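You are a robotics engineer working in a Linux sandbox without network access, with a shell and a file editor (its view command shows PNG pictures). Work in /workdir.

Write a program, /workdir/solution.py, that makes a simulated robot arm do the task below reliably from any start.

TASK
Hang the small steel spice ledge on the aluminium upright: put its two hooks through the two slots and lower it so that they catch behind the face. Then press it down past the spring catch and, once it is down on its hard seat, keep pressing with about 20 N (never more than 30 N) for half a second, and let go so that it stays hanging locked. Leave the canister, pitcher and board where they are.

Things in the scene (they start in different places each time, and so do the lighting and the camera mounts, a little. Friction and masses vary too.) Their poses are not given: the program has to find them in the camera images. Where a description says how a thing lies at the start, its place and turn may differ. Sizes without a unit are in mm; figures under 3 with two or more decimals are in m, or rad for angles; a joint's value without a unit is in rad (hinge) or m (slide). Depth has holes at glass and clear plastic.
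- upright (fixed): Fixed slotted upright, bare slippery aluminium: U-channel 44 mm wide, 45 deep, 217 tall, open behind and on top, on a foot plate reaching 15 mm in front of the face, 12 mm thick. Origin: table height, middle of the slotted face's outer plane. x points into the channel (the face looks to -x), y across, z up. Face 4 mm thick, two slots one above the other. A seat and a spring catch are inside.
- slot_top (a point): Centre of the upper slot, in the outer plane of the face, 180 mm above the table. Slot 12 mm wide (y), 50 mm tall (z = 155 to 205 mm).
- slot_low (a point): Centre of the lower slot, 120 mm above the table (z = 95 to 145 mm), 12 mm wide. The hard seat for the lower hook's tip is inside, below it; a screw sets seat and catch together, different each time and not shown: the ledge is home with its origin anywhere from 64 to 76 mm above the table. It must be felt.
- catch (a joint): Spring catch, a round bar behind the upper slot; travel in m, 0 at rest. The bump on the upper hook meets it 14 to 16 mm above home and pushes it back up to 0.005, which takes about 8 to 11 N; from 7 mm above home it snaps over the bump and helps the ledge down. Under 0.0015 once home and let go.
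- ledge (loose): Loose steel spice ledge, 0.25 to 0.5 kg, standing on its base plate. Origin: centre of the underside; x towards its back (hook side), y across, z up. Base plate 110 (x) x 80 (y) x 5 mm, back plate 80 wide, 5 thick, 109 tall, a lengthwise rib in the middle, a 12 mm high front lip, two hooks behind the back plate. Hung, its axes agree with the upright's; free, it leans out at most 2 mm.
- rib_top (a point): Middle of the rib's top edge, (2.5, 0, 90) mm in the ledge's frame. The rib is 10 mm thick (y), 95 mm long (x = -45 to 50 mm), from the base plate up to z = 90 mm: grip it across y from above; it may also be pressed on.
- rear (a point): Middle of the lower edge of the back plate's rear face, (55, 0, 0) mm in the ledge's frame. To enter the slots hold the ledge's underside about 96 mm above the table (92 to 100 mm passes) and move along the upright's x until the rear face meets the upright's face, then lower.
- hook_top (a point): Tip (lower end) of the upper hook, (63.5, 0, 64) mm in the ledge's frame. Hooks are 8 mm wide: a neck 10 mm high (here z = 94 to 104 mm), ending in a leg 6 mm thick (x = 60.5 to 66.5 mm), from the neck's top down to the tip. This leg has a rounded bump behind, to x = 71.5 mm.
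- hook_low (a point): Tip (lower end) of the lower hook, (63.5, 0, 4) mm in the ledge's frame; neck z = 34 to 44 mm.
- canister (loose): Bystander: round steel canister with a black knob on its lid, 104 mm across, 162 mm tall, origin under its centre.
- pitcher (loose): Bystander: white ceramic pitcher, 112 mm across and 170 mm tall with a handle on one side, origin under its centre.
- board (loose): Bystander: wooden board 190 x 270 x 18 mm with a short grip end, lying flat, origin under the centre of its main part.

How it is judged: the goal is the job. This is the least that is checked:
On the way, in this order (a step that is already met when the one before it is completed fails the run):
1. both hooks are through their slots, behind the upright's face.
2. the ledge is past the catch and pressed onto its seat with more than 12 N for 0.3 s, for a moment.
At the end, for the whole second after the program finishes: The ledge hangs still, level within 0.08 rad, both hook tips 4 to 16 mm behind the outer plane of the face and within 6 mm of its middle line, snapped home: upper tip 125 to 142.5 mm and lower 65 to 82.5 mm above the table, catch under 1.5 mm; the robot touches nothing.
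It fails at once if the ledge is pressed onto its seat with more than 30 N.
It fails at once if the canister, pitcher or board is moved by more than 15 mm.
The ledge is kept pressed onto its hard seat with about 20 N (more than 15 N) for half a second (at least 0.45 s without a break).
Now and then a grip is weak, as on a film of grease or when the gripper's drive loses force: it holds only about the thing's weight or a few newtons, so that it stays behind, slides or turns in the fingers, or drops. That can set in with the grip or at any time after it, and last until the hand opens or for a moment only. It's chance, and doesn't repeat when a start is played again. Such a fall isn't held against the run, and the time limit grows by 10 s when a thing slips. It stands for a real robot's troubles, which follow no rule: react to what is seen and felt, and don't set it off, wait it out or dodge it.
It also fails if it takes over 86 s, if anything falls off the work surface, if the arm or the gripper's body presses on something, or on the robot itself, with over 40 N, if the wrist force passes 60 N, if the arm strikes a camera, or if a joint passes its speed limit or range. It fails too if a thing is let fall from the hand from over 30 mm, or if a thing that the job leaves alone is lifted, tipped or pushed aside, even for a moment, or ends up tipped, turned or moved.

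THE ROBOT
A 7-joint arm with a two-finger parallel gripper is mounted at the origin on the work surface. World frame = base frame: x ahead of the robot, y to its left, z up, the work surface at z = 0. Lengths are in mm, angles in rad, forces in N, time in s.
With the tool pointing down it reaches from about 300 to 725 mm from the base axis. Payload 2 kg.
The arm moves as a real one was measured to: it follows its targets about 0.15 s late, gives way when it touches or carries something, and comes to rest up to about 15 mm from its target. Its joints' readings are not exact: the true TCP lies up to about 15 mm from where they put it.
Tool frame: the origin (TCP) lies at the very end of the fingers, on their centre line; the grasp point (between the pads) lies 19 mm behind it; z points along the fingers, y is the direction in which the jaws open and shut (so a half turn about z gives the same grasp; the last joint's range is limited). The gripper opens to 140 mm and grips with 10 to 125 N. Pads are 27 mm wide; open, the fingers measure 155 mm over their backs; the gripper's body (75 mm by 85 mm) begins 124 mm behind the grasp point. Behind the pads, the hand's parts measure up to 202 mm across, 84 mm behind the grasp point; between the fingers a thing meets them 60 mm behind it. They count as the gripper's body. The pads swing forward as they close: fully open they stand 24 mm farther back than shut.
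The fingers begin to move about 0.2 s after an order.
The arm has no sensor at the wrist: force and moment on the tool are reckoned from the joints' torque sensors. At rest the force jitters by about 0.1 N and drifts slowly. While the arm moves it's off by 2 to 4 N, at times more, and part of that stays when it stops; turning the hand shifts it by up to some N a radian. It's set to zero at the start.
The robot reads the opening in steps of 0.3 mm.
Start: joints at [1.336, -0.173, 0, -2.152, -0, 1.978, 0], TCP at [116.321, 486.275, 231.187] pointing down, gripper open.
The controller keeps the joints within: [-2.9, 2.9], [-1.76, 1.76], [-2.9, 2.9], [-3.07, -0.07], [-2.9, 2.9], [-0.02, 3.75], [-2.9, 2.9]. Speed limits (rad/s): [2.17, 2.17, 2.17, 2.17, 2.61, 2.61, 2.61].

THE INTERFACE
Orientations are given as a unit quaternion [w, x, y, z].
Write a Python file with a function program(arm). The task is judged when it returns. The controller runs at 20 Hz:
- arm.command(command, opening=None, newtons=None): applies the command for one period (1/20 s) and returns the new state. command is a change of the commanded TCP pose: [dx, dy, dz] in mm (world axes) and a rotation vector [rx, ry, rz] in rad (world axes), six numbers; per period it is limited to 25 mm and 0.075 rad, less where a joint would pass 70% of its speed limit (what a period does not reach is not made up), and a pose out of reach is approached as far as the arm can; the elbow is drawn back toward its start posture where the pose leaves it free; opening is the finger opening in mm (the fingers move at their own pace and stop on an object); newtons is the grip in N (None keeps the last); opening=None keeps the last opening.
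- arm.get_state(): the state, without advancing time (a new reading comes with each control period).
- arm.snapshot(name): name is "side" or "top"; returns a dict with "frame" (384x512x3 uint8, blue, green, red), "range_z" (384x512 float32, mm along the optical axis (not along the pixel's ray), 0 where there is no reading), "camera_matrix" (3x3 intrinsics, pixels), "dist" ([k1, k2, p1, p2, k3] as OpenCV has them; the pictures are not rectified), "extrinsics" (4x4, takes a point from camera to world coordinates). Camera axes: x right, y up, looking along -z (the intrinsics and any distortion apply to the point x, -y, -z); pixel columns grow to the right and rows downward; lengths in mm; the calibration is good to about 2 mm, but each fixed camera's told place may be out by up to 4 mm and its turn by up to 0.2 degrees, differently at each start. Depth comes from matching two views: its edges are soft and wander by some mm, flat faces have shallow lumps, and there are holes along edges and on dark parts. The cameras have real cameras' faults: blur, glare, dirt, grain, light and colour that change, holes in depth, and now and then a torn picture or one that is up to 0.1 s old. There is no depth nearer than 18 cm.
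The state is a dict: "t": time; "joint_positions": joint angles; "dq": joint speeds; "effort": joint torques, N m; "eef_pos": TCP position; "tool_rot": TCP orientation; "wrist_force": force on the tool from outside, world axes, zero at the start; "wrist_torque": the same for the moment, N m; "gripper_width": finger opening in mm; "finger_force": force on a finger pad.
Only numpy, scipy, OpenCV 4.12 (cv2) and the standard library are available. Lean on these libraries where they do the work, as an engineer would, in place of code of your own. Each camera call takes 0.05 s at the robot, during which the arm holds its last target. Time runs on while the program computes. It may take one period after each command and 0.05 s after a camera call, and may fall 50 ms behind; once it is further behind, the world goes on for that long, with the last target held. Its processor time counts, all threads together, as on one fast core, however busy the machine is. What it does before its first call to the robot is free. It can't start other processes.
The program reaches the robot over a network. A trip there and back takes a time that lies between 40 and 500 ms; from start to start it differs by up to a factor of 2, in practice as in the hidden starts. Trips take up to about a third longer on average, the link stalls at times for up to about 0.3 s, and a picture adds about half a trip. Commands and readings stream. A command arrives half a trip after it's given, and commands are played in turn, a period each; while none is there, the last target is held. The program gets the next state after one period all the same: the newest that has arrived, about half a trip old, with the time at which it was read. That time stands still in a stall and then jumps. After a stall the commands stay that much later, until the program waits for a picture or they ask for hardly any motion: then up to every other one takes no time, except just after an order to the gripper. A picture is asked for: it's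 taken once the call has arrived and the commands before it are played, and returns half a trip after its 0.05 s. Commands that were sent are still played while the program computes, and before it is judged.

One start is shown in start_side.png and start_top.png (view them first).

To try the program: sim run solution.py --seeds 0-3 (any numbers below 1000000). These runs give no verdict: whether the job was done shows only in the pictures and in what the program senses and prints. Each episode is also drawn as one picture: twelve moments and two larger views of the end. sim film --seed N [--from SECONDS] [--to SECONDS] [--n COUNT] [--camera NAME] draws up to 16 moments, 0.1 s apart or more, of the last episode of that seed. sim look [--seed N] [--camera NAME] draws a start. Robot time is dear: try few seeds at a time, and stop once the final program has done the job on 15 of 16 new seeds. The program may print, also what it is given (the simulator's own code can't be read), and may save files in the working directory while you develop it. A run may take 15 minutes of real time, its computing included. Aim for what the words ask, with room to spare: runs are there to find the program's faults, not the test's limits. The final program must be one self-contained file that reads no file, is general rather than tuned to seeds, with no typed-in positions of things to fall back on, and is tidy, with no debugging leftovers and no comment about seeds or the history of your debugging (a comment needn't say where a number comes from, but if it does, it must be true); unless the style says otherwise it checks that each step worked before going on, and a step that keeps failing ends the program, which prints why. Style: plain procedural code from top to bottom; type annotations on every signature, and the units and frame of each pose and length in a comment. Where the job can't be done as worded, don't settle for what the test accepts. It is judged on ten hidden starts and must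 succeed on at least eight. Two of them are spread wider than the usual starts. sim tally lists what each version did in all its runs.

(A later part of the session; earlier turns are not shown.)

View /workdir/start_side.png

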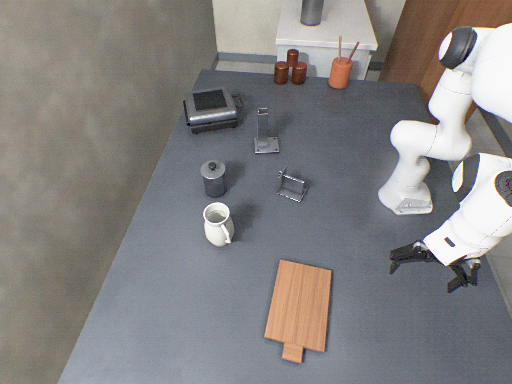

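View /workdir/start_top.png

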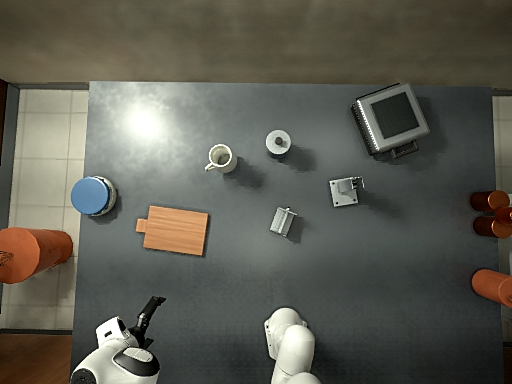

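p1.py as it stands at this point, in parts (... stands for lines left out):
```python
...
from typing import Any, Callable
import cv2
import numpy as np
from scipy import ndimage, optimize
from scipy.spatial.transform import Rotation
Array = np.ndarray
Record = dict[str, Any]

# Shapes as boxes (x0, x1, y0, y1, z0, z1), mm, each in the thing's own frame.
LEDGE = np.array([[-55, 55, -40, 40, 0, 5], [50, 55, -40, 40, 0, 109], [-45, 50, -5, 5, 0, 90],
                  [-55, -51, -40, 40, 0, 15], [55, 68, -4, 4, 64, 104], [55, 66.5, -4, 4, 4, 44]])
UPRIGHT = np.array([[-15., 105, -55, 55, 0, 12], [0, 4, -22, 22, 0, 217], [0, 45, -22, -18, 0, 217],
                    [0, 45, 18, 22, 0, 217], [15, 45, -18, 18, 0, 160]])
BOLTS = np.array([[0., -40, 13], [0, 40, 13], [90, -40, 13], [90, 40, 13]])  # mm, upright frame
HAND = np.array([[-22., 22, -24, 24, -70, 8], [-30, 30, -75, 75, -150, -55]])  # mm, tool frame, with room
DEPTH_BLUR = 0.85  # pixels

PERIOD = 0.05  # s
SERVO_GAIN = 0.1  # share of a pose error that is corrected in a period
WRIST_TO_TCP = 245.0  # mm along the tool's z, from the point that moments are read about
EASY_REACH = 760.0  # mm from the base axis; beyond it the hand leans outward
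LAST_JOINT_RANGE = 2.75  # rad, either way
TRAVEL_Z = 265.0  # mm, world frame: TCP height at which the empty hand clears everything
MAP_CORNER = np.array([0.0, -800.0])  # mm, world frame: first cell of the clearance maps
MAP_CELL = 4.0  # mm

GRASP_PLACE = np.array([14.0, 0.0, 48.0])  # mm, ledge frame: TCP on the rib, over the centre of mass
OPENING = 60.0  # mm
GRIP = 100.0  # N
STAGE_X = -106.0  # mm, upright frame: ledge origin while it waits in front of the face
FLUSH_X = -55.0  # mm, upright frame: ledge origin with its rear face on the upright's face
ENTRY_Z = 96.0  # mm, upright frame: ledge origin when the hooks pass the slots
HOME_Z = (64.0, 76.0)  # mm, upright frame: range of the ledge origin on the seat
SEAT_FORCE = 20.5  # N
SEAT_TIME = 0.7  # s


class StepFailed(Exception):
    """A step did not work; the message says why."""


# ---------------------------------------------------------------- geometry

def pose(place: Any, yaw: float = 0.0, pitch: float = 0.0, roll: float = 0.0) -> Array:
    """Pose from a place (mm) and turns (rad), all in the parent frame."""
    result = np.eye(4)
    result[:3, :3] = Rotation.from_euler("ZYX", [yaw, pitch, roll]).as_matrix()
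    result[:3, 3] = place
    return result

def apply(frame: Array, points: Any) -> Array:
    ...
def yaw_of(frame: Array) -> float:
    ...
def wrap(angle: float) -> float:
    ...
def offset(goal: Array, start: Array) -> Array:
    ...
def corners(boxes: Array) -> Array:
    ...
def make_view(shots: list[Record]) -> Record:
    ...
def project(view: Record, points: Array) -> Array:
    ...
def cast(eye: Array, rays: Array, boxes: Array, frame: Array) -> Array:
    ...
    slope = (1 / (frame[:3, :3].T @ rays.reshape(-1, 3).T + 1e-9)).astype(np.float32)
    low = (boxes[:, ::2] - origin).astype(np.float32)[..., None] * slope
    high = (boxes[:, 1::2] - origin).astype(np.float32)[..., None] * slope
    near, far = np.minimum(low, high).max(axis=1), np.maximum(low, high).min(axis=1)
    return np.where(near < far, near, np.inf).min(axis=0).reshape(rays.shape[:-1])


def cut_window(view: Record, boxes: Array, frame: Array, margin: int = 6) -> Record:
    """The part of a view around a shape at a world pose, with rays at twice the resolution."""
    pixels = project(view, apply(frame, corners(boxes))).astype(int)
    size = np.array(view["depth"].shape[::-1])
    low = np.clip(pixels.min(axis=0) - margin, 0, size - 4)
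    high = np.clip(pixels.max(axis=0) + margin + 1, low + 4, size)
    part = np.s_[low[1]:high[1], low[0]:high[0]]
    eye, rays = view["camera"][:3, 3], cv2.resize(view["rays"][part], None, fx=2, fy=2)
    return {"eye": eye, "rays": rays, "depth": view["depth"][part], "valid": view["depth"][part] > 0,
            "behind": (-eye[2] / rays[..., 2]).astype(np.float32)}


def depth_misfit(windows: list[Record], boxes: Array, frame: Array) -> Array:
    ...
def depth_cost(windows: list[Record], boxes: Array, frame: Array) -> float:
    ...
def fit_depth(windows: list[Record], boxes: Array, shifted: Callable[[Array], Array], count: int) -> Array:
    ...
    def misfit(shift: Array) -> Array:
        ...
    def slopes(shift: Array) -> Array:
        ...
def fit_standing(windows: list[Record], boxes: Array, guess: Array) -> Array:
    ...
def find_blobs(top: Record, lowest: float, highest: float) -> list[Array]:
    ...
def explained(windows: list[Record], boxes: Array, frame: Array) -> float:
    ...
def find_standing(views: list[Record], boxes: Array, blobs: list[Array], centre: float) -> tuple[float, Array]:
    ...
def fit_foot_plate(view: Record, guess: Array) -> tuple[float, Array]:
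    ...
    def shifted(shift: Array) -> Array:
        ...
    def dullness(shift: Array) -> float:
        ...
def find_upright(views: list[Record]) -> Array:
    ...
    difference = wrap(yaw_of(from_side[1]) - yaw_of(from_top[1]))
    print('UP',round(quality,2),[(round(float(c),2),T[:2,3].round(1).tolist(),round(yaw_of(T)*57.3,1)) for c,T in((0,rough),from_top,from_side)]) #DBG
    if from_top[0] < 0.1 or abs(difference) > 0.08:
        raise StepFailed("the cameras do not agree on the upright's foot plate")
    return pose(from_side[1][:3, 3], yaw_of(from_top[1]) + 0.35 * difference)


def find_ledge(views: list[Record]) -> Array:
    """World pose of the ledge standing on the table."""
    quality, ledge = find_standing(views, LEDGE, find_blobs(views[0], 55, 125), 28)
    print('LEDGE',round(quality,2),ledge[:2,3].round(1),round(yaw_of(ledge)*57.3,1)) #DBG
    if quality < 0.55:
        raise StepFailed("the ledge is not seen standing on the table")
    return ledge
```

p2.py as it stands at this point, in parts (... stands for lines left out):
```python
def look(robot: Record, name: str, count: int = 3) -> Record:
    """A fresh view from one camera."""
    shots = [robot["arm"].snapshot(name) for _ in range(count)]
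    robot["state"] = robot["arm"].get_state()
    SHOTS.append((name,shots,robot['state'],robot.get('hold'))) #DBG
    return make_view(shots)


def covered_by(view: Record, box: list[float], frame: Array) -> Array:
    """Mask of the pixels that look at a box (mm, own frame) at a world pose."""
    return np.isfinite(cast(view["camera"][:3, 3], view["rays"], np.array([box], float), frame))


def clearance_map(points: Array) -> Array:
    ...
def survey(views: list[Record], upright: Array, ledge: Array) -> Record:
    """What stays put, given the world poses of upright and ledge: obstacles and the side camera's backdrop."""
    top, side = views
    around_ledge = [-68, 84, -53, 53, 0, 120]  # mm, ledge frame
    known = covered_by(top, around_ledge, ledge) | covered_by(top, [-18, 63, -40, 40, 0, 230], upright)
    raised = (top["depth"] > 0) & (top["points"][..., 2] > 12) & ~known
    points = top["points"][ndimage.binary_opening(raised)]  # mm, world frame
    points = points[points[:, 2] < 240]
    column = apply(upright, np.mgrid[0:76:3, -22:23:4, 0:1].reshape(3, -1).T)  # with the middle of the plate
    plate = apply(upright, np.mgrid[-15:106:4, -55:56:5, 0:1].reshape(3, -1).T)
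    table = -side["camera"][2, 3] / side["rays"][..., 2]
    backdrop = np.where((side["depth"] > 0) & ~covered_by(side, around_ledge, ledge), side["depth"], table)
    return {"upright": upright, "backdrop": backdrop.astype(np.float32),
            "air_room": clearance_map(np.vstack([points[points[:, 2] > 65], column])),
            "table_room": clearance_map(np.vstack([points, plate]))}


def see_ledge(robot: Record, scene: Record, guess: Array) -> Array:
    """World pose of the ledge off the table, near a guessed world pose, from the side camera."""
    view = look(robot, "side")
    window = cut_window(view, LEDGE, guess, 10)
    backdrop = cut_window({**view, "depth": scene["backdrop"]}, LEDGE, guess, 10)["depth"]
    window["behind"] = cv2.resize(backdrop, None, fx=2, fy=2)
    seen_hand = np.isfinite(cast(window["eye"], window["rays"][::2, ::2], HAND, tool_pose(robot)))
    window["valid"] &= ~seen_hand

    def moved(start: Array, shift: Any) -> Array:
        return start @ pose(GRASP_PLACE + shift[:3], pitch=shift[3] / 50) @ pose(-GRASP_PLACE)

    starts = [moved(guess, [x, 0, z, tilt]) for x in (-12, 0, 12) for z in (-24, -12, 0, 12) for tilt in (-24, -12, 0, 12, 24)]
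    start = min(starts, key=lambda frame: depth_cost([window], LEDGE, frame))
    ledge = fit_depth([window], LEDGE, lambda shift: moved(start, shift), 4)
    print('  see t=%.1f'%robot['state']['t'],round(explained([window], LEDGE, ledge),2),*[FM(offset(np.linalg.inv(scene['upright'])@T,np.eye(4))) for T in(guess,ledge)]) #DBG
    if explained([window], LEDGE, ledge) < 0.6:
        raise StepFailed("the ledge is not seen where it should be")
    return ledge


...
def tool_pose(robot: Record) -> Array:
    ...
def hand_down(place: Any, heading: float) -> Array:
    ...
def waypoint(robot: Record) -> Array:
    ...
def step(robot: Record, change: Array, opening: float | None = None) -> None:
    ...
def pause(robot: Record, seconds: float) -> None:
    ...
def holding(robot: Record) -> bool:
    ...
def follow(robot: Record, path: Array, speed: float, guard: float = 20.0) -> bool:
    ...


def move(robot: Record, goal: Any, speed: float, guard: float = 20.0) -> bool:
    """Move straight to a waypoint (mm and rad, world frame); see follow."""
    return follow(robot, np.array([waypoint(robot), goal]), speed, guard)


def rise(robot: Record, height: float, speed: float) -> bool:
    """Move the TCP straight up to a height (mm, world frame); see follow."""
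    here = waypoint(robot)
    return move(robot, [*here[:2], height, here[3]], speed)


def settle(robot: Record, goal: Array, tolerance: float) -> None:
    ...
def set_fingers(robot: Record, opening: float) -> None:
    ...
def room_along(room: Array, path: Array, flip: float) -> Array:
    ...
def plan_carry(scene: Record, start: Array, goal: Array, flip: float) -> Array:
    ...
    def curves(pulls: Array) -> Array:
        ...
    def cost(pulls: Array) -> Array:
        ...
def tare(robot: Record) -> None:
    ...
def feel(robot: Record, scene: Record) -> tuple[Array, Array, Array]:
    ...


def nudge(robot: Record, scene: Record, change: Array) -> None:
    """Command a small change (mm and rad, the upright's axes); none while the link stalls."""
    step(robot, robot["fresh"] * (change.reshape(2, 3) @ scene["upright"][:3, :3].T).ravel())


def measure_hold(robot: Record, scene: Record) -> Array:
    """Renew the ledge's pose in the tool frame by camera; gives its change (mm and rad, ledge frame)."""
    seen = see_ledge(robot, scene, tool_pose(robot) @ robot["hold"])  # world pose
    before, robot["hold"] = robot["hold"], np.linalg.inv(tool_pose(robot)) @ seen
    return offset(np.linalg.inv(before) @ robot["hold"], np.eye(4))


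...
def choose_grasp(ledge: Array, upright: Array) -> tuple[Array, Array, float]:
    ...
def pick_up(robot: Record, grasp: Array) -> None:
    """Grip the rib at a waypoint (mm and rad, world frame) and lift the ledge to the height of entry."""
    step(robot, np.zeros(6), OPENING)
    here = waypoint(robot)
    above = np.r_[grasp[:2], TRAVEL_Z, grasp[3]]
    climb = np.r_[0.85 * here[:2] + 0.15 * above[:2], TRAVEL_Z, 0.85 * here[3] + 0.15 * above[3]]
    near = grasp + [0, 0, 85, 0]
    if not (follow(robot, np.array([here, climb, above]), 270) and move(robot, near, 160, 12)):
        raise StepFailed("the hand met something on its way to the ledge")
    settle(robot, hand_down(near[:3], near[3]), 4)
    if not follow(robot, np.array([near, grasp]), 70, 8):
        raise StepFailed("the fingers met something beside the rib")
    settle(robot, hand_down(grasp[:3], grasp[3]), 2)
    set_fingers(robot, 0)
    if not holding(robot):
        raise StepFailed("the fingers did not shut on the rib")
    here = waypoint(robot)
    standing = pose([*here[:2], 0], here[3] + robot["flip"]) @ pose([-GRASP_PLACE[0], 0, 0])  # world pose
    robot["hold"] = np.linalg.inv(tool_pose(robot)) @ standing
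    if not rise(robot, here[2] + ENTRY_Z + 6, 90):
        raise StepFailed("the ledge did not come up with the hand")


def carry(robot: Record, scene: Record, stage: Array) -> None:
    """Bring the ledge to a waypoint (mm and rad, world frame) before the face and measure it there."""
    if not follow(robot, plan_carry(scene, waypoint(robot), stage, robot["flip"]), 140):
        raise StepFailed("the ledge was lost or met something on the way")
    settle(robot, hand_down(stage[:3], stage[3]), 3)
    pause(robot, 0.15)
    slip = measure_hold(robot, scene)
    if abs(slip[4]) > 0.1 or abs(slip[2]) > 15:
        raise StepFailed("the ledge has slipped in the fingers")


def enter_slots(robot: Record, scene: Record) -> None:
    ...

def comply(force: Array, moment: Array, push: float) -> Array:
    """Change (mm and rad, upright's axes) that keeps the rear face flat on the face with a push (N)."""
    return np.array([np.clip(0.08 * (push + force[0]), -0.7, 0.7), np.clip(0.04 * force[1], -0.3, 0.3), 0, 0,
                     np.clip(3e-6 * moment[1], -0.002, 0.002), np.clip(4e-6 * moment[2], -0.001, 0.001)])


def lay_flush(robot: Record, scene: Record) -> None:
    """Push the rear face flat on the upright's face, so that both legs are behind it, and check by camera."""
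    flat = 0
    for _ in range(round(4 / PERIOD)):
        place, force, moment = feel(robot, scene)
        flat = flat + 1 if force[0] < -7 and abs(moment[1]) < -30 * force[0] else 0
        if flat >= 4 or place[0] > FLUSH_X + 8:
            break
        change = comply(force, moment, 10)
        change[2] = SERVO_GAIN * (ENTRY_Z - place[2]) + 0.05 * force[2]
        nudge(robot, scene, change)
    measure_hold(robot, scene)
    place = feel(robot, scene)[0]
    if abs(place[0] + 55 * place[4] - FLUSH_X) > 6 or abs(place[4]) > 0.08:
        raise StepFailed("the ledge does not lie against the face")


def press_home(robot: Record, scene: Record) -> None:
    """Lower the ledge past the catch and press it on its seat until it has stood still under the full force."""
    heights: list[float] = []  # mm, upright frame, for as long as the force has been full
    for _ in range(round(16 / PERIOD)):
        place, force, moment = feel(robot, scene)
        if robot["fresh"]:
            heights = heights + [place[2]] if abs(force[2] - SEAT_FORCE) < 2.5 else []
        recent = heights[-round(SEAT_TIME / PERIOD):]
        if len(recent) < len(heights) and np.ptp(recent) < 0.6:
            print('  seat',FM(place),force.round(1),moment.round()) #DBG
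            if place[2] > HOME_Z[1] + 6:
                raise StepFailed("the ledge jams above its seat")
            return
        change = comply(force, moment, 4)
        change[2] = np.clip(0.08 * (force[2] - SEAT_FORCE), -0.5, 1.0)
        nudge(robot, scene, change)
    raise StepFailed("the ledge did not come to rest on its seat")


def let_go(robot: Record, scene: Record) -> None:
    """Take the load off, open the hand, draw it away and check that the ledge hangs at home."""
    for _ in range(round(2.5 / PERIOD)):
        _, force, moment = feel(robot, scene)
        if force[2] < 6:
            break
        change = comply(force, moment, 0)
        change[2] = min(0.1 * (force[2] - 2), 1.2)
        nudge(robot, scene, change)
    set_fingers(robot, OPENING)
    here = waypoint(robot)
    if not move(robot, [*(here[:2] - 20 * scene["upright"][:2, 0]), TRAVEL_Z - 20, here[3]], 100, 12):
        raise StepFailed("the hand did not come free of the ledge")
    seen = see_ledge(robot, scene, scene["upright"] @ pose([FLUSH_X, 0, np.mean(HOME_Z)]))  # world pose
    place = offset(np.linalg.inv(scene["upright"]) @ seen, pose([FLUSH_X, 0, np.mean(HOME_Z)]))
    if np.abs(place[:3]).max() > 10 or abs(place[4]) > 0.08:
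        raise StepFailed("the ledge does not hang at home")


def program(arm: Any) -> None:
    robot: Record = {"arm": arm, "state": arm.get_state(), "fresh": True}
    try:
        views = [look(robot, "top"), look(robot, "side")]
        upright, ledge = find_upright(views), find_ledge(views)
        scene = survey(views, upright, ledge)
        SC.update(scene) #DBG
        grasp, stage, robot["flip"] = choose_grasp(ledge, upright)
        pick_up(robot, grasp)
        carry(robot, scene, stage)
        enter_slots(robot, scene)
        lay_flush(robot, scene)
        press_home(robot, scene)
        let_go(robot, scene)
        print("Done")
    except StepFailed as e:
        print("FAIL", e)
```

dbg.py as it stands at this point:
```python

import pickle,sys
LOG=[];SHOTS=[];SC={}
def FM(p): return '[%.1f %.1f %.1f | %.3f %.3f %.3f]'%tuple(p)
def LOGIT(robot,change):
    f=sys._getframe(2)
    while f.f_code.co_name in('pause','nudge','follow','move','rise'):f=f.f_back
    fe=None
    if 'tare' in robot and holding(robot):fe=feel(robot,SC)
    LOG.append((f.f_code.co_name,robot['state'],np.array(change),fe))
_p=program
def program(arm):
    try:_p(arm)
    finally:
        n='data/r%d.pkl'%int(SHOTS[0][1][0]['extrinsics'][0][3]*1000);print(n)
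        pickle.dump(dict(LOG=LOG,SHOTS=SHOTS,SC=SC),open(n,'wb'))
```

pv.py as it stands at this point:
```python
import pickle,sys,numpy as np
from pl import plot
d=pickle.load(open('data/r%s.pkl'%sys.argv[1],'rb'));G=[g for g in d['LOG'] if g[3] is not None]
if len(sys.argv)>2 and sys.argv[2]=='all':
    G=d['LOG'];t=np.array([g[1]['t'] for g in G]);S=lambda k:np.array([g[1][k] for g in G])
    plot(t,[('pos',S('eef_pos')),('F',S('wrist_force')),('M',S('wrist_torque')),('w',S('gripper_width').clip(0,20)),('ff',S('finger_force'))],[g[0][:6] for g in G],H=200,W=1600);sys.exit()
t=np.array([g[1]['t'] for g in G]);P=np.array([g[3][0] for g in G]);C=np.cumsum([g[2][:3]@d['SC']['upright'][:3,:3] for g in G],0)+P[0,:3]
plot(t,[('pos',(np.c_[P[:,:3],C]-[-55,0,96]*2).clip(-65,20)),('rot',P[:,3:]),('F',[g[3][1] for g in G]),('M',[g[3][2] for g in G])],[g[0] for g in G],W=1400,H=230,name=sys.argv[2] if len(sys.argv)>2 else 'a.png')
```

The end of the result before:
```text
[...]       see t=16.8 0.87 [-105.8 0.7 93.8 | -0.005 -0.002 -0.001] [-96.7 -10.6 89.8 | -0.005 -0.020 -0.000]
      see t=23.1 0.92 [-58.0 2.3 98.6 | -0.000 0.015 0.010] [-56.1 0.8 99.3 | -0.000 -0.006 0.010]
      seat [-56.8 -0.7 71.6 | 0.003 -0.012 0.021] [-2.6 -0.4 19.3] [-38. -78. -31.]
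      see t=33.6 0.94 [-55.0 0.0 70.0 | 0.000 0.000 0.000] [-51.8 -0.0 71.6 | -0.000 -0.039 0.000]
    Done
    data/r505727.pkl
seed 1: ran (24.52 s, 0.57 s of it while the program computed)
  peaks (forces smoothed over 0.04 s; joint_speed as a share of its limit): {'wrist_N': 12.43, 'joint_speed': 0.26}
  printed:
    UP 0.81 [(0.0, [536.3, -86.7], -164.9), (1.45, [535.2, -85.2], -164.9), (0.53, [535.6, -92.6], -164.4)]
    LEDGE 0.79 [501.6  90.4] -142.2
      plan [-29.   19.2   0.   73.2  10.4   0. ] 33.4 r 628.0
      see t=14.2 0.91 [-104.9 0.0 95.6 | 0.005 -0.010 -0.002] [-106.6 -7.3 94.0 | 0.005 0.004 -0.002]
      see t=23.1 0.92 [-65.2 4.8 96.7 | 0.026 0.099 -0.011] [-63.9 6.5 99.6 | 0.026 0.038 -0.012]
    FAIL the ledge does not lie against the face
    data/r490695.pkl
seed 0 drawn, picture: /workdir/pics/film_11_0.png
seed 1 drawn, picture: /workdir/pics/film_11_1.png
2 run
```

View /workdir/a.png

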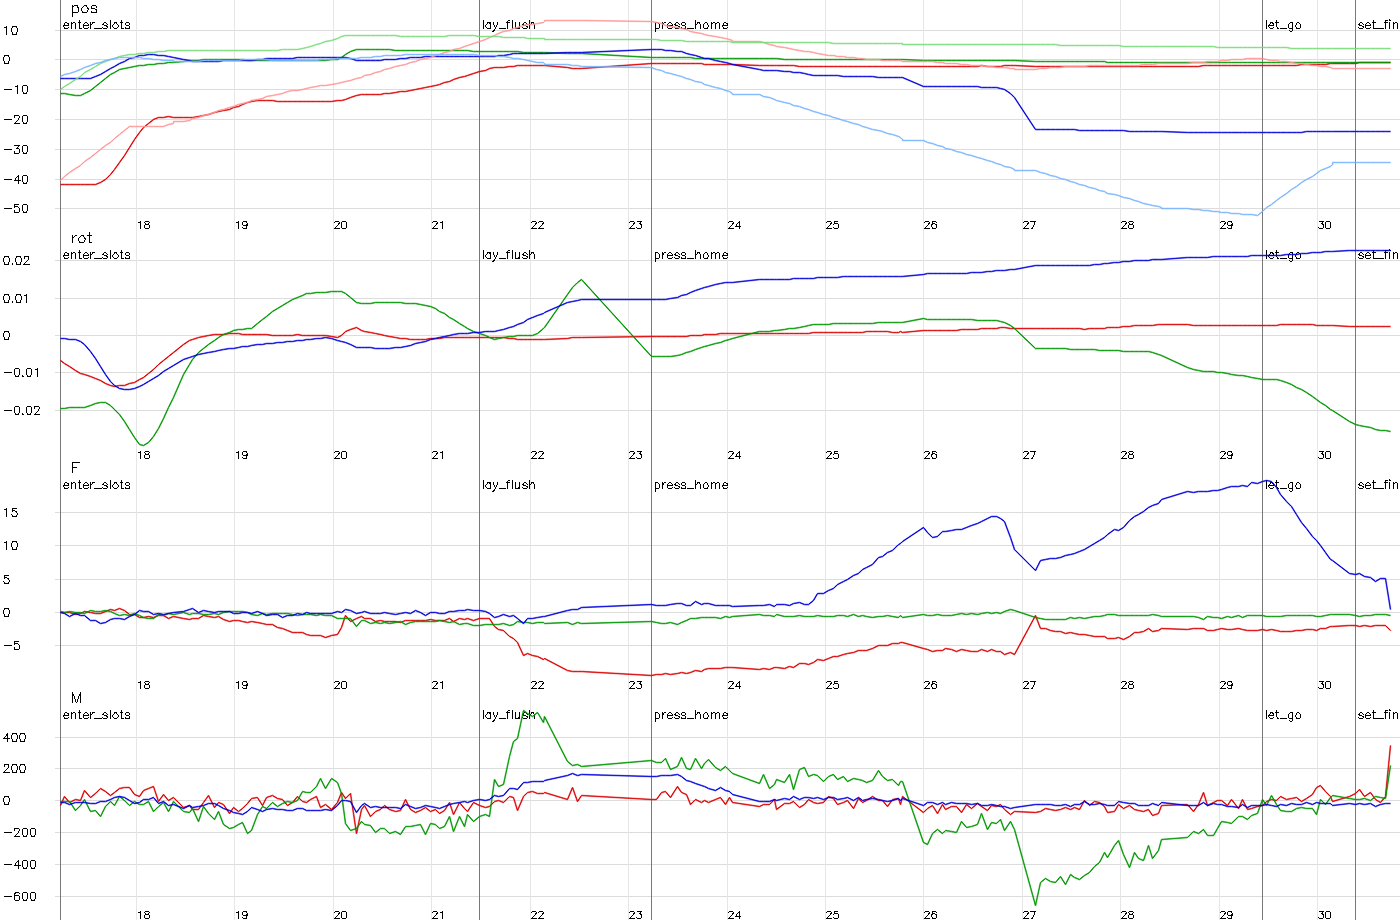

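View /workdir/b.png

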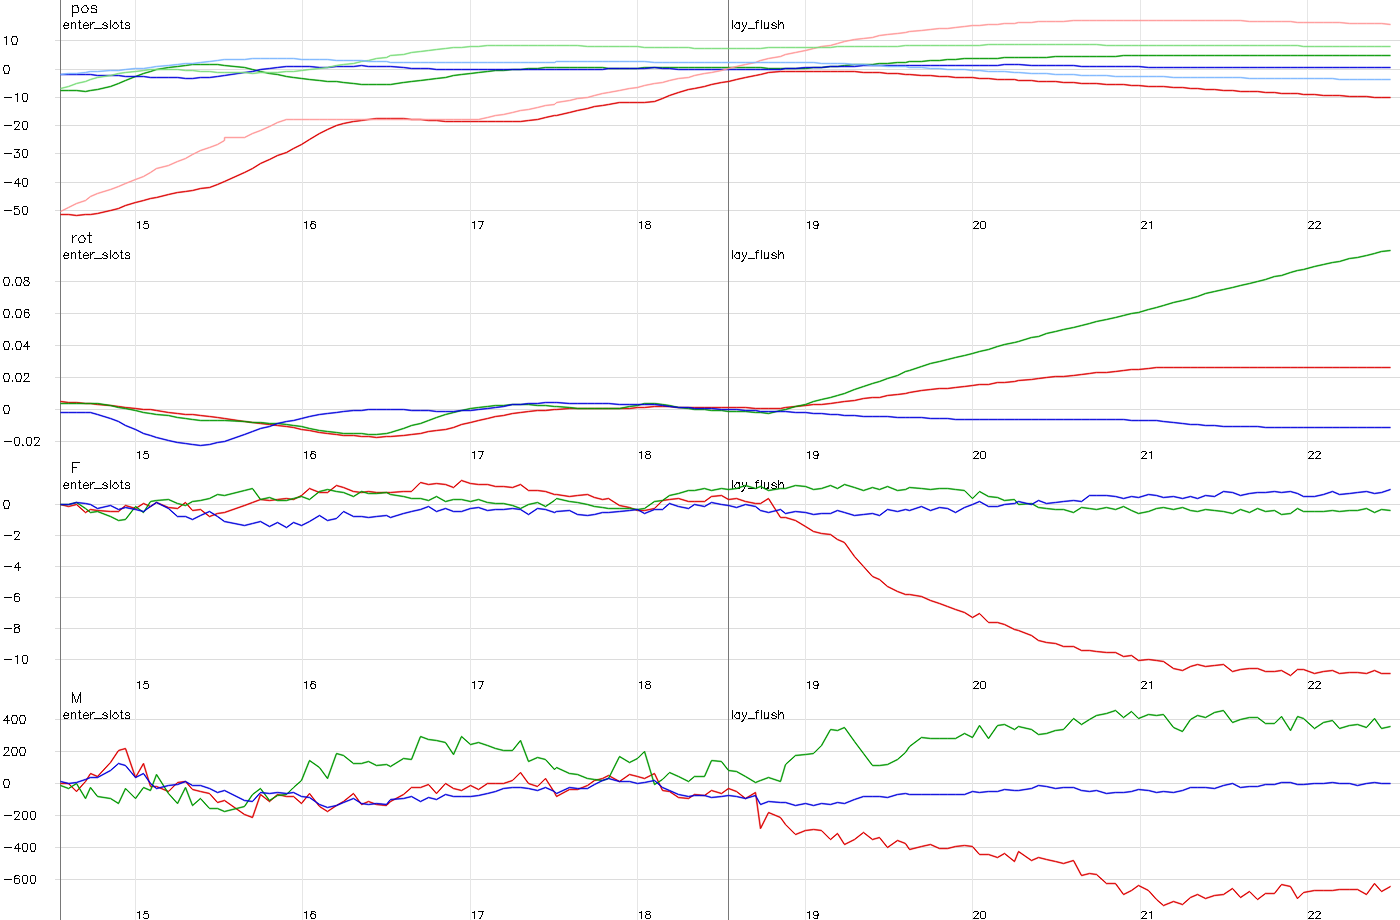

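```bash
cd /workdir; cat > ed.py <<'E'
import re
class Ed:
    def __init__(s,f): s.f=f;s.t=open(f).read()
    def r(s,a,b):
        assert s.t.count(a)==1,(s.t.count(a),a);s.t=s.t.replace(a,b)
    def fn(s,name,new):
        m=re.search(r'^def %s\(.*?(?=\n\n\n|\Z)'%name,s.t,re.S|re.M);assert m,name;s.t=s.t[:m.start()]+new.strip('\n')+s.t[m.end():]
    def w(s): open(s.f,'w').write(s.t.rstrip('\n')+'\n')
E
cat p1.py p2.py > dev.py; python3 - <<'E'
from ed import Ed
e=Ed('dev.py')
e.r("WRIST_TO_TCP = 245.0","WRIST_TO_TCP = 351.0")
e.r('''    ledge = fit_depth([window], LEDGE, lambda shift: moved(start, shift), 4)
''','''    ledge = fit_depth([window], LEDGE, lambda shift: moved(start, shift), 4)
    RAW=offset(np.linalg.inv(guess) @ ledge, np.eye(4))[4] #DBG
    if abs(offset(np.linalg.inv(guess) @ ledge, np.eye(4))[4]) < 0.06:  # too little tilt for the camera to tell
        start = pose(apply(ledge, GRASP_PLACE) - apply(guess, GRASP_PLACE)) @ guess
        ledge = fit_depth([window], LEDGE, lambda shift: start @ pose(shift), 3)
''')
e.r("for T in(guess,ledge)]) #DBG","for T in(guess,ledge)],'dp %.3f'%RAW) #DBG")
e.r('''def see_ledge(robot: Record, scene: Record, guess: Array) -> Array:
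    """World pose of the ledge off the table, near a guessed world pose, from the side camera."""''','''def see_ledge(robot: Record, scene: Record, guess: Array) -> Array | None:
    """World pose of the ledge from the side camera; None if it is not near the guessed world pose."""''')
e.r('''    if explained([window], LEDGE, ledge) < 0.6:
        raise StepFailed("the ledge is not seen where it should be")
    return ledge
''','''    return ledge if explained([window], LEDGE, ledge) > 0.6 else None
''')
e.fn('find_ledge','''
def find_ledge(views: list[Record], upright: Array) -> Array:
    """World pose of the ledge standing on the table, given the upright's world pose."""
    top = {**views[0], "depth": views[0]["depth"] * ~covered_by(views[0], AROUND_COLUMN, upright)}
    quality, ledge = find_standing(views, LEDGE, find_blobs(top, 55, 125), 28)
    print('LEDGE',round(quality,2),ledge[:2,3].round(1),round(yaw_of(ledge)*57.3,1)) #DBG
    if quality < 0.5:
        raise StepFailed("the ledge is not seen standing on the table")
    return ledge
''')
e.fn('covered_by','XXX');e.r('XXX\n\n\n','')
e.r('def cut_window(','''def covered_by(view: Record, boxes: Array, frame: Array) -> Array:
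    """Mask of the pixels that look at a shape at a world pose."""
    return np.isfinite(cast(view["camera"][:3, 3], view["rays"], boxes, frame))


def cut_window(''')
e.r('''    around_ledge = [-68, 84, -53, 53, 0, 120]  # mm, ledge frame
''','')
e.t=e.t.replace('around_ledge','AROUND_LEDGE').replace('[-18, 63, -40, 40, 0, 230], upright','AROUND_COLUMN, upright').replace(', HAND, ',', AROUND_HAND, ')
e.r('''HAND = np.array([[-22., 22, -24, 24, -70, 8], [-30, 30, -75, 75, -150, -55]])  # mm, tool frame, with room
''','')
e.r('BOLTS = ','''AROUND_LEDGE = np.array([[-68., 84, -53, 53, 0, 120]])
AROUND_COLUMN = np.array([[-16., 61, -38, 38, 0, 230]])
AROUND_HAND = np.array([[-22., 22, -24, 24, -70, 8], [-30, 30, -75, 75, -150, -55]])
BOLTS = ''')
e.fn('measure_hold','''
def see_hold(robot: Record, scene: Record) -> Array:
    """The ledge's pose in the tool frame by camera, with the joints' error at this place in it."""
    seen = see_ledge(robot, scene, tool_pose(robot) @ robot["hold"])  # world pose
    if seen is None:
        raise StepFailed("the ledge is not seen in the hand")
    return np.linalg.inv(tool_pose(robot)) @ seen


def check_hold(robot: Record, scene: Record, allowed: float) -> Array:
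    """As see_hold, but fails if the ledge has turned or sunk, or has moved along the rib by over allowed (mm)."""
    hold = see_hold(robot, scene)
    slip = offset(np.linalg.inv(robot["hold"]) @ hold, np.eye(4))  # mm and rad, ledge frame
    if abs(slip[4]) > 0.1 or abs(slip[2]) > min(allowed, 14) or abs(slip[0]) > allowed:
        raise Slipped("the ledge has slipped in the fingers")
    return hold
''')
e.r('''says why."""
''','''says why."""


class Slipped(StepFailed):
    """The ledge has moved in the fingers, so it needs a new grip."""
''')
e.fn('pick_up','''
def grip(robot: Record, grasp: Array) -> None:
    """Bring the open fingers to a waypoint (mm and rad, world frame) and shut them on the rib."""
    if not move(robot, grasp, 70, 8):
        raise StepFailed("the fingers met something beside the rib")
    settle(robot, hand_down(grasp[:3], grasp[3]), 2)
    tare(robot)
    set_fingers(robot, 0)
    if not holding(robot):
        raise StepFailed("the fingers did not shut on the rib")


def lift(robot: Record, scene: Record) -> None:
    """Lift the gripped ledge from the table to the height of entry, and see that it has come along."""
    here = waypoint(robot)
    standing = pose([*here[:2], 0], here[3] + robot["flip"]) @ pose([-GRASP_PLACE[0], 0, 0])  # world pose
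    robot["hold"] = np.linalg.inv(tool_pose(robot)) @ standing
    if not rise(robot, here[2] + ENTRY_Z + 6, 90):
        raise StepFailed("the ledge did not come up with the hand")
    check_hold(robot, scene, 28)


def pick_up(robot: Record, scene: Record, ledge: Array) -> None:
    """Go to the ledge, which stands at a world pose, grip it and lift it."""
    grasp, robot["stage"], robot["flip"] = choose_grasp(ledge, scene["upright"])
    step(robot, np.zeros(6), OPENING)
    here = waypoint(robot)  # this and the next are waypoints: mm and rad, world frame
    above = np.r_[grasp[:2], TRAVEL_Z, grasp[3]]
    climb = np.r_[0.85 * here[:2] + 0.15 * above[:2], TRAVEL_Z, 0.85 * here[3] + 0.15 * above[3]]
    near = grasp + [0, 0, 85, 0]
    if not (follow(robot, np.array([here, climb, above]), 270) and follow(robot, np.array([above, near]), 160, 12)):
        raise StepFailed("the hand met something on its way to the ledge")
    settle(robot, hand_down(near[:3], near[3]), 4)
    grip(robot, grasp)
    lift(robot, scene)
''')
e.fn('carry','''
def carry(robot: Record, scene: Record, goal: Array) -> None:
    """Bring the held ledge around the obstacles to a waypoint (mm and rad, world frame)."""
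    if not follow(robot, plan_carry(scene, waypoint(robot), goal, robot["flip"]), 140):
        raise StepFailed("the ledge was lost or met something on the way")
''')
e.fn('comply','''
def comply(place: Array, force: Array, moment: Array, push: float) -> Array:
    """Change (mm and rad, upright's axes) that keeps the rear face flat on the face with a push (N).

    It takes what feel gives. The ledge turns with the moment as if on a soft spring about level.
    """
    turn = np.clip(np.array([2e-6, 4e-6, 6e-6]) * moment - 0.05 * place[3:], -0.002, 0.002)
    return np.r_[np.clip(0.1 * (push + force[0]), -0.7, 0.7), np.clip(0.04 * force[1], -0.3, 0.3), 0, turn]
''')
e.fn('lay_flush','''
def lay_flush(robot: Record, scene: Record) -> None:
    """Push the rear face flat on the upright's face, so that both legs are behind it, and check by camera."""
    flat = 0  # periods in a row with the push near the middle of the rear face
    for _ in range(round(3.5 / PERIOD)):
        place, force, moment = feel(robot, scene)
        if place[0] > FLUSH_X + 9:
            raise Slipped("the fingers slide along the rib")
        flat = flat + 1 if force[0] < -8 and abs(moment[1]) < -25 * force[0] else 0
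        if flat >= 5:
            break
        change = comply(place, force, moment, 12)
        change[2] = SERVO_GAIN * (ENTRY_Z - place[2]) + 0.05 * force[2]
        nudge(robot, scene, change)
    robot["hold"] = check_hold(robot, scene, 9)
    if abs(feel(robot, scene)[0][0] - FLUSH_X) > 7:
        raise StepFailed("the ledge does not lie against the face")
''')
e.fn('press_home','''
def press_home(robot: Record, scene: Record) -> None:
    """Lower the ledge past the catch and press it on its seat until it has stood still under the full force."""
    heights: list[float] = []  # mm, upright frame, for as long as the force has been full
    for _ in range(round(12 / PERIOD)):
        place, force, moment = feel(robot, scene)
        if place[2] < HOME_Z[0] - 8 or place[0] > FLUSH_X + 9:
            raise Slipped("the fingers slide on the rib")
        if robot["fresh"]:
            heights = heights + [place[2]] if abs(force[2] - SEAT_FORCE) < 2.5 else []
        recent = heights[-round(SEAT_TIME / PERIOD):]
        if len(recent) < len(heights) and np.ptp(recent) < 0.6:
            print('  seat',FM(place),force.round(1),moment.round()) #DBG
            if place[2] > HOME_Z[1] + 6:
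                raise StepFailed("the ledge jams above its seat")
            return
        change = comply(place, force, moment, 8 if place[2] > HOOKED_Z + 2 else 3)
        change[2] = np.clip(0.13 * (force[2] - SEAT_FORCE), -0.5, 1.0)
        nudge(robot, scene, change)
    raise StepFailed("the ledge did not come to rest on its seat")


def unload(robot: Record, scene: Record) -> None:
    """Give way until the hand hardly pushes on the ledge."""
    for _ in range(round(2.5 / PERIOD)):
        place, force, moment = feel(robot, scene)
        if force[2] < 6 and abs(force[0]) < 3:
            return
        change = comply(place, force, moment, 0)
        change[2] = np.clip(0.1 * (force[2] - 2), 0, 1.2)
        nudge(robot, scene, change)


def see_hanging(robot: Record, scene: Record, highest: float) -> Array | None:
    """World pose of the ledge if it hangs on the upright with its origin no higher than highest (mm, world frame)."""
    seen = see_ledge(robot, scene, scene["upright"] @ pose([FLUSH_X, 0, HOME_Z[1]]))
    if seen is None:
        return None
    place = offset(np.linalg.inv(scene["upright"]) @ seen, pose([FLUSH_X, 0, 0]))  # mm and rad, upright's axes
    return seen if np.abs(place[:2]).max() < 9 and HOME_Z[0] - 6 < place[2] < highest and abs(place[4]) < 0.1 else None
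''')
e.fn('let_go','''
def let_go(robot: Record, scene: Record) -> None:
    """Take the load off, open the hand, draw it away and check that the ledge hangs at home."""
    unload(robot, scene)
    set_fingers(robot, OPENING)
    here = waypoint(robot)
    if not move(robot, [*(here[:2] - 20 * scene["upright"][:2, 0]), TRAVEL_Z - 20, here[3]], 100, 12):
        raise StepFailed("the hand did not come free of the ledge")
    if see_hanging(robot, scene, HOME_Z[1] + 6) is None:
        raise StepFailed("the ledge does not hang at home")


def hook_in(robot: Record, scene: Record) -> None:
    """Carry the ledge before the face, measure it there and put its hooks through the slots."""
    carry(robot, scene, robot["stage"])
    settle(robot, hand_down(robot["stage"][:3], robot["stage"][3]), 3)
    pause(robot, 0.15)
    robot["hold"] = check_hold(robot, scene, 35)
    robot["at_face"] = True
    enter_slots(robot, scene)
    lay_flush(robot, scene)


# ---------------------------------------------------------------- after a step has failed

def withdraw(robot: Record, scene: Record) -> None:
    """Raise the held ledge to the height of entry and draw its hooks gently out of the slots."""
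    seen = see_ledge(robot, scene, tool_pose(robot) @ robot["hold"])  # world pose
    if seen is not None:
        robot["hold"] = np.linalg.inv(tool_pose(robot)) @ seen
    for count in range(round(5 / PERIOD)):
        if not holding(robot):
            return
        place, force, _ = feel(robot, scene)
        if place[0] < STAGE_X + 12:
            return
        change = np.zeros(6)
        change[1:3] = np.clip(0.08 * force[1:3] + [0, np.clip(SERVO_GAIN * (ENTRY_Z - place[2]), -0.6, 0.6)], -1, 1)
        if abs(place[2] - ENTRY_Z) < 2 or count * PERIOD > 1.2:
            change[0] = np.clip(0.15 * (force[0] - 8), -1.2, 1.2)
        nudge(robot, scene, change)
    raise StepFailed("the hooks do not come out of the slots")


def grip_anew(robot: Record, ledge: Array) -> None:
    """Shut the open fingers, which are still on both sides of the rib, on the ledge at a world pose."""
    here = waypoint(robot)
    across = apply(np.linalg.inv(ledge), here[:3])[1]  # mm, ledge frame
    grip(robot, np.r_[apply(ledge, GRASP_PLACE + [0, across, 0]), here[3]])


def set_down(robot: Record, scene: Record) -> Array | None:
    """Stand the held ledge on the nearest free spot and open the hand; gives its world pose if it is seen there."""
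    here = waypoint(robot)
    shifts = np.mgrid[-300:301:15, -300:301:15].reshape(2, -1).T  # mm, world axes
    spots = here + np.pad(shifts, ((0, 0), (0, 2)))
    radius = np.hypot(spots[:, 0], spots[:, 1])
    free = (room_along(scene["table_room"], spots, robot["flip"]) > 22) & (radius > 350) & (radius < EASY_REACH)
    spot = spots[np.argmin(np.where(free, np.hypot(*shifts.T), np.inf))]
    if not np.allclose(spot, here):
        carry(robot, scene, spot)
    if rise(robot, GRASP_PLACE[2] + 55, 80, 7):
        rise(robot, GRASP_PLACE[2] - 12, 30, 7)
    set_fingers(robot, OPENING)
    here = waypoint(robot)
    seen = see_ledge(robot, scene, pose([*here[:2], 0], here[3] + robot["flip"]) @ pose([-GRASP_PLACE[0], 0, 0]))
    return seen if seen is not None and abs(seen[2, 3]) < 8 and seen[2, 2] > 0.99 else None


def stand_back(robot: Record) -> None:
    """Take the empty hand up and out of the cameras' way."""
    if robot["state"]["gripper_width"] < OPENING - 10:
        set_fingers(robot, OPENING)
    if not (rise(robot, TRAVEL_Z, 140) and move(robot, robot["lookout"], 270)):
        raise StepFailed("the hand met something while it drew back")


def take_up_again(robot: Record, scene: Record, new_grip: bool) -> bool:
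    """Get a good hold of the ledge, wherever a failed step has left it; gives whether it is hooked in."""
    pause(robot, 0.3)
    if robot["at_face"]:
        if holding(robot):
            unload(robot, scene)
        ledge = see_hanging(robot, scene, HOOKED_Z)  # world pose, here and below
        if ledge is not None:
            set_fingers(robot, OPENING)
            ledge = see_hanging(robot, scene, ENTRY_Z)
        if ledge is not None:
            grip_anew(robot, ledge)
            robot["hold"] = np.linalg.inv(tool_pose(robot)) @ ledge
            robot["tare"][2] -= LEDGE_WEIGHT  # the seat carries it besides the hand's push
            return True
        withdraw(robot, scene)
        robot["at_face"] = False
    if holding(robot) and not new_grip:
        return False
    ledge = set_down(robot, scene) if holding(robot) else None
    if ledge is not None:
        grip_anew(robot, ledge)
        lift(robot, scene)
    else:
        stand_back(robot)
        pick_up(robot, scene, find_ledge([look(robot, "top"), look(robot, "side")], scene["upright"]))
    return False
''')
e.fn('rise','''
def move_to_height(robot: Record, height: float, speed: float, guard: float = 20.0) -> bool:
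    """Move the TCP straight up or down to a height (mm, world frame); see follow."""
    here = waypoint(robot)
    return move(robot, [*here[:2], height, here[3]], speed, guard)
''')
e.t=e.t.replace('rise(robot','move_to_height(robot')
e.fn('program','''
# ---------------------------------------------------------------- the job

def program(arm: Any) -> None:
    """Find the parts, hook the ledge in, press it home and let go; a failed step leads to a new try."""
    robot: Record = {"arm": arm, "state": arm.get_state(), "fresh": True, "at_face": False}
    robot["lookout"] = waypoint(robot)  # mm and rad, world frame: over the start, where the arm hides nothing
    robot["lookout"][2] = TRAVEL_Z
    scene: Record = {}
    new_grip = False
    for attempt in range(1, TRIES + 1):
        try:
            if scene:
                hooked = take_up_again(robot, scene, new_grip)
            else:
                views = [look(robot, "top"), look(robot, "side")]
                upright = find_upright(views)  # world pose
                ledge = find_ledge(views, upright)  # world pose
                scene = survey(views, upright, ledge)
                SC.update(scene) #DBG
                pick_up(robot, scene, ledge)
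                hooked = False
            if not hooked:
                hook_in(robot, scene)
            press_home(robot, scene)
            let_go(robot, scene)
            print(f"The ledge was pressed home and hangs on the upright, after {robot['state']['t']:.0f} s.")
            return
        except StepFailed as failure:
            print(f"Try {attempt} failed at {robot['state']['t']:.1f} s: {failure}.")
            new_grip = isinstance(failure, Slipped) or attempt > 1
    print(f"Giving up after {TRIES} tries.")
''')
e.r('raise StepFailed("the ledge is not seen in the hand")','raise Slipped("the ledge is not seen in the hand")')
e.r('SEAT_FORCE = 20.5  # N','''HOOKED_Z = 86.0  # mm, upright frame: with its origin below this the ledge hangs by itself
LEDGE_WEIGHT = 3.7  # N, the middle of its range
SEAT_FORCE = 21.0  # N''')
e.r('SEAT_TIME = 0.7  # s','SEAT_TIME = 0.6  # s\nTRIES = 5')
e.w()
e=Ed('dbg.py');e.r("if 'tare' in robot and","if robot['at_face'] and");e.r("'rise'","'move_to_height'");e.w()
E
cat > go.sh <<'E'
cat dev.py dbg.py > t.py; sim run t.py --seeds $1 > out.txt; python3 - <<'P'
import re,os
t=open('out.txt').read()
for s,f in re.findall(r'^seed (\d+): (?:(?!^seed).)*?(data/r\d+.pkl)',t,re.S|re.M): os.rename(f,'data/r%s.pkl'%s)
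print('\n'.join(l.replace("(forces smoothed over 0.04 s; joint_speed as a share of its limit)","") for l in t.splitlines() if 'data/r' not in l and 'printed' not in l and 'drawn' not in l and ' UP ' not in l));print(t.splitlines()[-2])
P
E
cat > pm.sh <<'E'
for s in "$@"; do python3 pv.py $s m$s.png; done; python3 -c "
import cv2,numpy as np,sys
I=[cv2.imread('m%s.png'%s) for s in sys.argv[1:]];I+=[I[0]*0]*(len(I)%2)
cv2.imwrite('a.png',np.vstack([np.hstack(I[k:k+2]) for k in range(0,len(I),2)]))" "$@"; rm m[0-9]*.png
E
sed -i 's/W=1400,H=230/W=900,H=190/' pv.py; bash go.sh 1-4; bash pm.sh 1 2 3 4
```

View /workdir/a.png

```text
seed 1: ran (35.79 s, 0.95 s of it while the program computed)
  peaks : {'wrist_N': 19.57, 'joint_speed': 0.26}
    LEDGE 0.79 [501.6  90.4] -142.2
      see t=11.4 0.96 [-26.4 -189.9 91.4 | -0.006 0.024 0.396] [-22.5 -196.7 92.4 | -0.006 0.024 0.396] dp -0.006
      plan [-43.3  13.9   0.1  75.4   8.1  -0. ] 33.4 r 628.0
      see t=15.0 0.91 [-104.8 0.3 95.5 | 0.006 -0.006 -0.001] [-105.2 -6.6 93.8 | 0.006 -0.006 -0.001] dp 0.007
      see t=23.8 0.93 [-54.4 2.4 95.8 | -0.010 -0.004 -0.012] [-56.8 2.9 97.8 | -0.010 -0.004 -0.012] dp -0.011
      seat [-58.6 1.1 67.2 | -0.013 -0.004 -0.007] [-0.4 -0.4 22.6] [-433.  -63.   35.]
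      see t=34.3 0.94 [-55.0 0.0 76.0 | 0.000 0.000 0.000] [-56.4 -0.6 68.8 | 0.000 0.000 0.000] dp -0.024
    The ledge was pressed home and hangs on the upright, after 34 s.
seed 2: ran (36.4 s, 0.96 s of it while the program computed)
  peaks : {'wrist_N': 15.55, 'joint_speed': 0.41}
    LEDGE 0.89 [485.9 202.6] -118.9
      see t=11.2 0.94 [238.6 -330.7 90.7 | -0.014 0.025 1.327] [245.3 -331.0 89.6 | -0.014 0.025 1.327] dp 0.046
      plan [  20.7 -171.5   -1.3  183.1    0.9   -0.5] 32.6 r 755.0
      see t=17.7 0.91 [-104.2 -0.0 95.5 | 0.002 -0.013 0.003] [-97.6 -17.0 94.2 | 0.002 -0.013 0.003] dp -0.004
      see t=25.0 0.91 [-52.6 -1.1 96.6 | -0.002 0.007 0.014] [-52.2 -3.8 99.2 | -0.002 0.007 0.014] dp 0.034
      seat [-53.7 -2.5 71.8 | -0.011 0.009 0.013] [-3.6  0.4 20.1] [-318. -195.  106.]
      see t=34.9 0.95 [-55.0 -0.0 76.0 | 0.000 0.000 -0.000] [-53.5 -1.6 70.4 | 0.000 0.000 -0.000] dp 0.007
    The ledge was pressed home and hangs on the upright, after 35 s.
seed 3: ran (47.66 s, 1.35 s of it while the program computed)
  peaks : {'wrist_N': 6.69, 'joint_speed': 0.38}
    LEDGE 0.85 [541.1  61.5] -83.0
      see t=12.9 0.9 [77.8 -273.7 93.5 | 0.014 0.022 1.659] [86.5 -275.7 90.9 | 0.014 0.022 1.659] dp 0.038
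      plan [   3.2  -55.2    0.6 -395.9  379.2   -1.3] 14.0 r 760.0
    Try 1 failed at 12.9 s: there is no free way to carry the ledge.
      plan [   3.2  -55.2    0.6 -395.9  379.2   -1.3] 14.0 r 760.0
    Try 2 failed at 13.3 s: there is no free way to carry the ledge.
      see t=18.7 0.83 [89.0 -271.1 0.0 | 0.000 0.000 1.656] [93.7 -272.8 1.4 | 0.000 0.000 1.656] dp 0.014
      see t=25.1 0.91 [93.1 -273.8 99.0 | -0.003 0.003 1.655] [101.1 -279.3 97.7 | -0.063 0.058 1.655] dp 0.072
      plan [ -30.9  -14.3    0.4 -399.9  399.8   -0.5] 13.5 r 760.0
    Try 3 failed at 25.1 s: there is no free way to carry the ledge.
      see t=30.4 0.87 [103.2 -271.9 0.0 | 0.000 0.000 1.655] [109.7 -271.6 0.9 | 0.000 0.000 1.655] dp -0.045
      see t=35.9 0.94 [96.4 -273.6 97.7 | 0.022 0.028 1.655] [104.0 -274.5 96.9 | 0.022 0.028 1.655] dp 0.012
      plan [-4.090e+01  2.210e+01  3.000e-01 -3.994e+02  3.995e+02 -4.000e-01] 13.7 r 760.0
    Try 4 failed at 35.9 s: there is no free way to carry the ledge.
      see t=40.7 0.8 [107.8 -271.8 0.0 | 0.000 0.000 1.654] [114.0 -273.9 -0.0 | 0.000 0.000 1.654] dp -0.037
      see t=46.1 0.87 [97.7 -275.9 92.5 | 0.010 0.014 1.657] [106.1 -275.9 91.2 | 0.010 0.014 1.657] dp 0.049
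      plan [ -37.6   31.4    0.7 -396.2  396.8   -0.4] 13.2 r 760.0
    Try 5 failed at 46.1 s: there is no free way to carry the ledge.
    Giving up after 5 tries.
seed 4: ran (37.88 s, 0.97 s of it while the program computed)
  peaks : {'wrist_N': 18.02, 'joint_speed': 0.27}
    LEDGE 0.82 [450.3 183.3] -108.6
      see t=12.5 0.95 [242.8 -397.1 90.0 | -0.006 0.026 1.506] [253.3 -396.3 95.2 | -0.006 0.026 1.506] dp 0.038
      plan [-1.970e+01  2.190e+01 -1.000e-01  1.739e+02 -1.092e+02 -2.000e-01] 33.2 r 736.0
      see t=18.8 0.91 [-107.0 -2.1 96.5 | -0.011 -0.004 -0.002] [-102.2 -14.9 96.5 | -0.011 -0.004 -0.002] dp 0.002
      see t=26.8 0.9 [-54.7 -1.5 95.6 | 0.006 0.007 0.014] [-56.5 -0.7 95.3 | 0.006 0.007 0.014] dp 0.004
      seat [-59.2 -0.3 70.7 | 0.005 0.019 0.004] [-4.2 -0.3 20. ] [ -83. -365.    9.]
      see t=36.4 0.91 [-55.0 0.0 76.0 | 0.000 0.000 -0.000] [-56.5 0.6 71.1 | 0.000 0.000 -0.000] dp 0.005
    The ledge was pressed home and hangs on the upright, after 36 s.
4 run
seed 4 drawn, picture: /workdir/pics/film_15_4.png
Traceback (most recent call last):
  File "/workdir/pv.py", line 7, in <module>
    t=np.array([g[1]['t'] for g in G]);P=np.array([g[3][0] for g in G]);C=np.cumsum([g[2][:3]@d['SC']['upright'][:3,:3] for g in G],0)+P[0,:3]
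                                                                                                                                       ~^^^^^^
IndexError: too many indices for array: array is 1-dimensional, but 2 were indexed
[ WARN:0@0.034] global loadsave.cpp:275 findDecoder imread_('m3.png'): can't open/read file: check file path/integrity
Traceback (most recent call last):
  File "<string>", line 4, in <module>
    cv2.imwrite('a.png',np.vstack([np.hstack(I[k:k+2]) for k in range(0,len(I),2)]))
                                   ~~~~~~~~~^^^^^^^^^^
ValueError: all the input arrays must have same number of dimensions, but the array at index 0 has 1 dimension(s) and the array at index 1 has 3 dimension(s)
```

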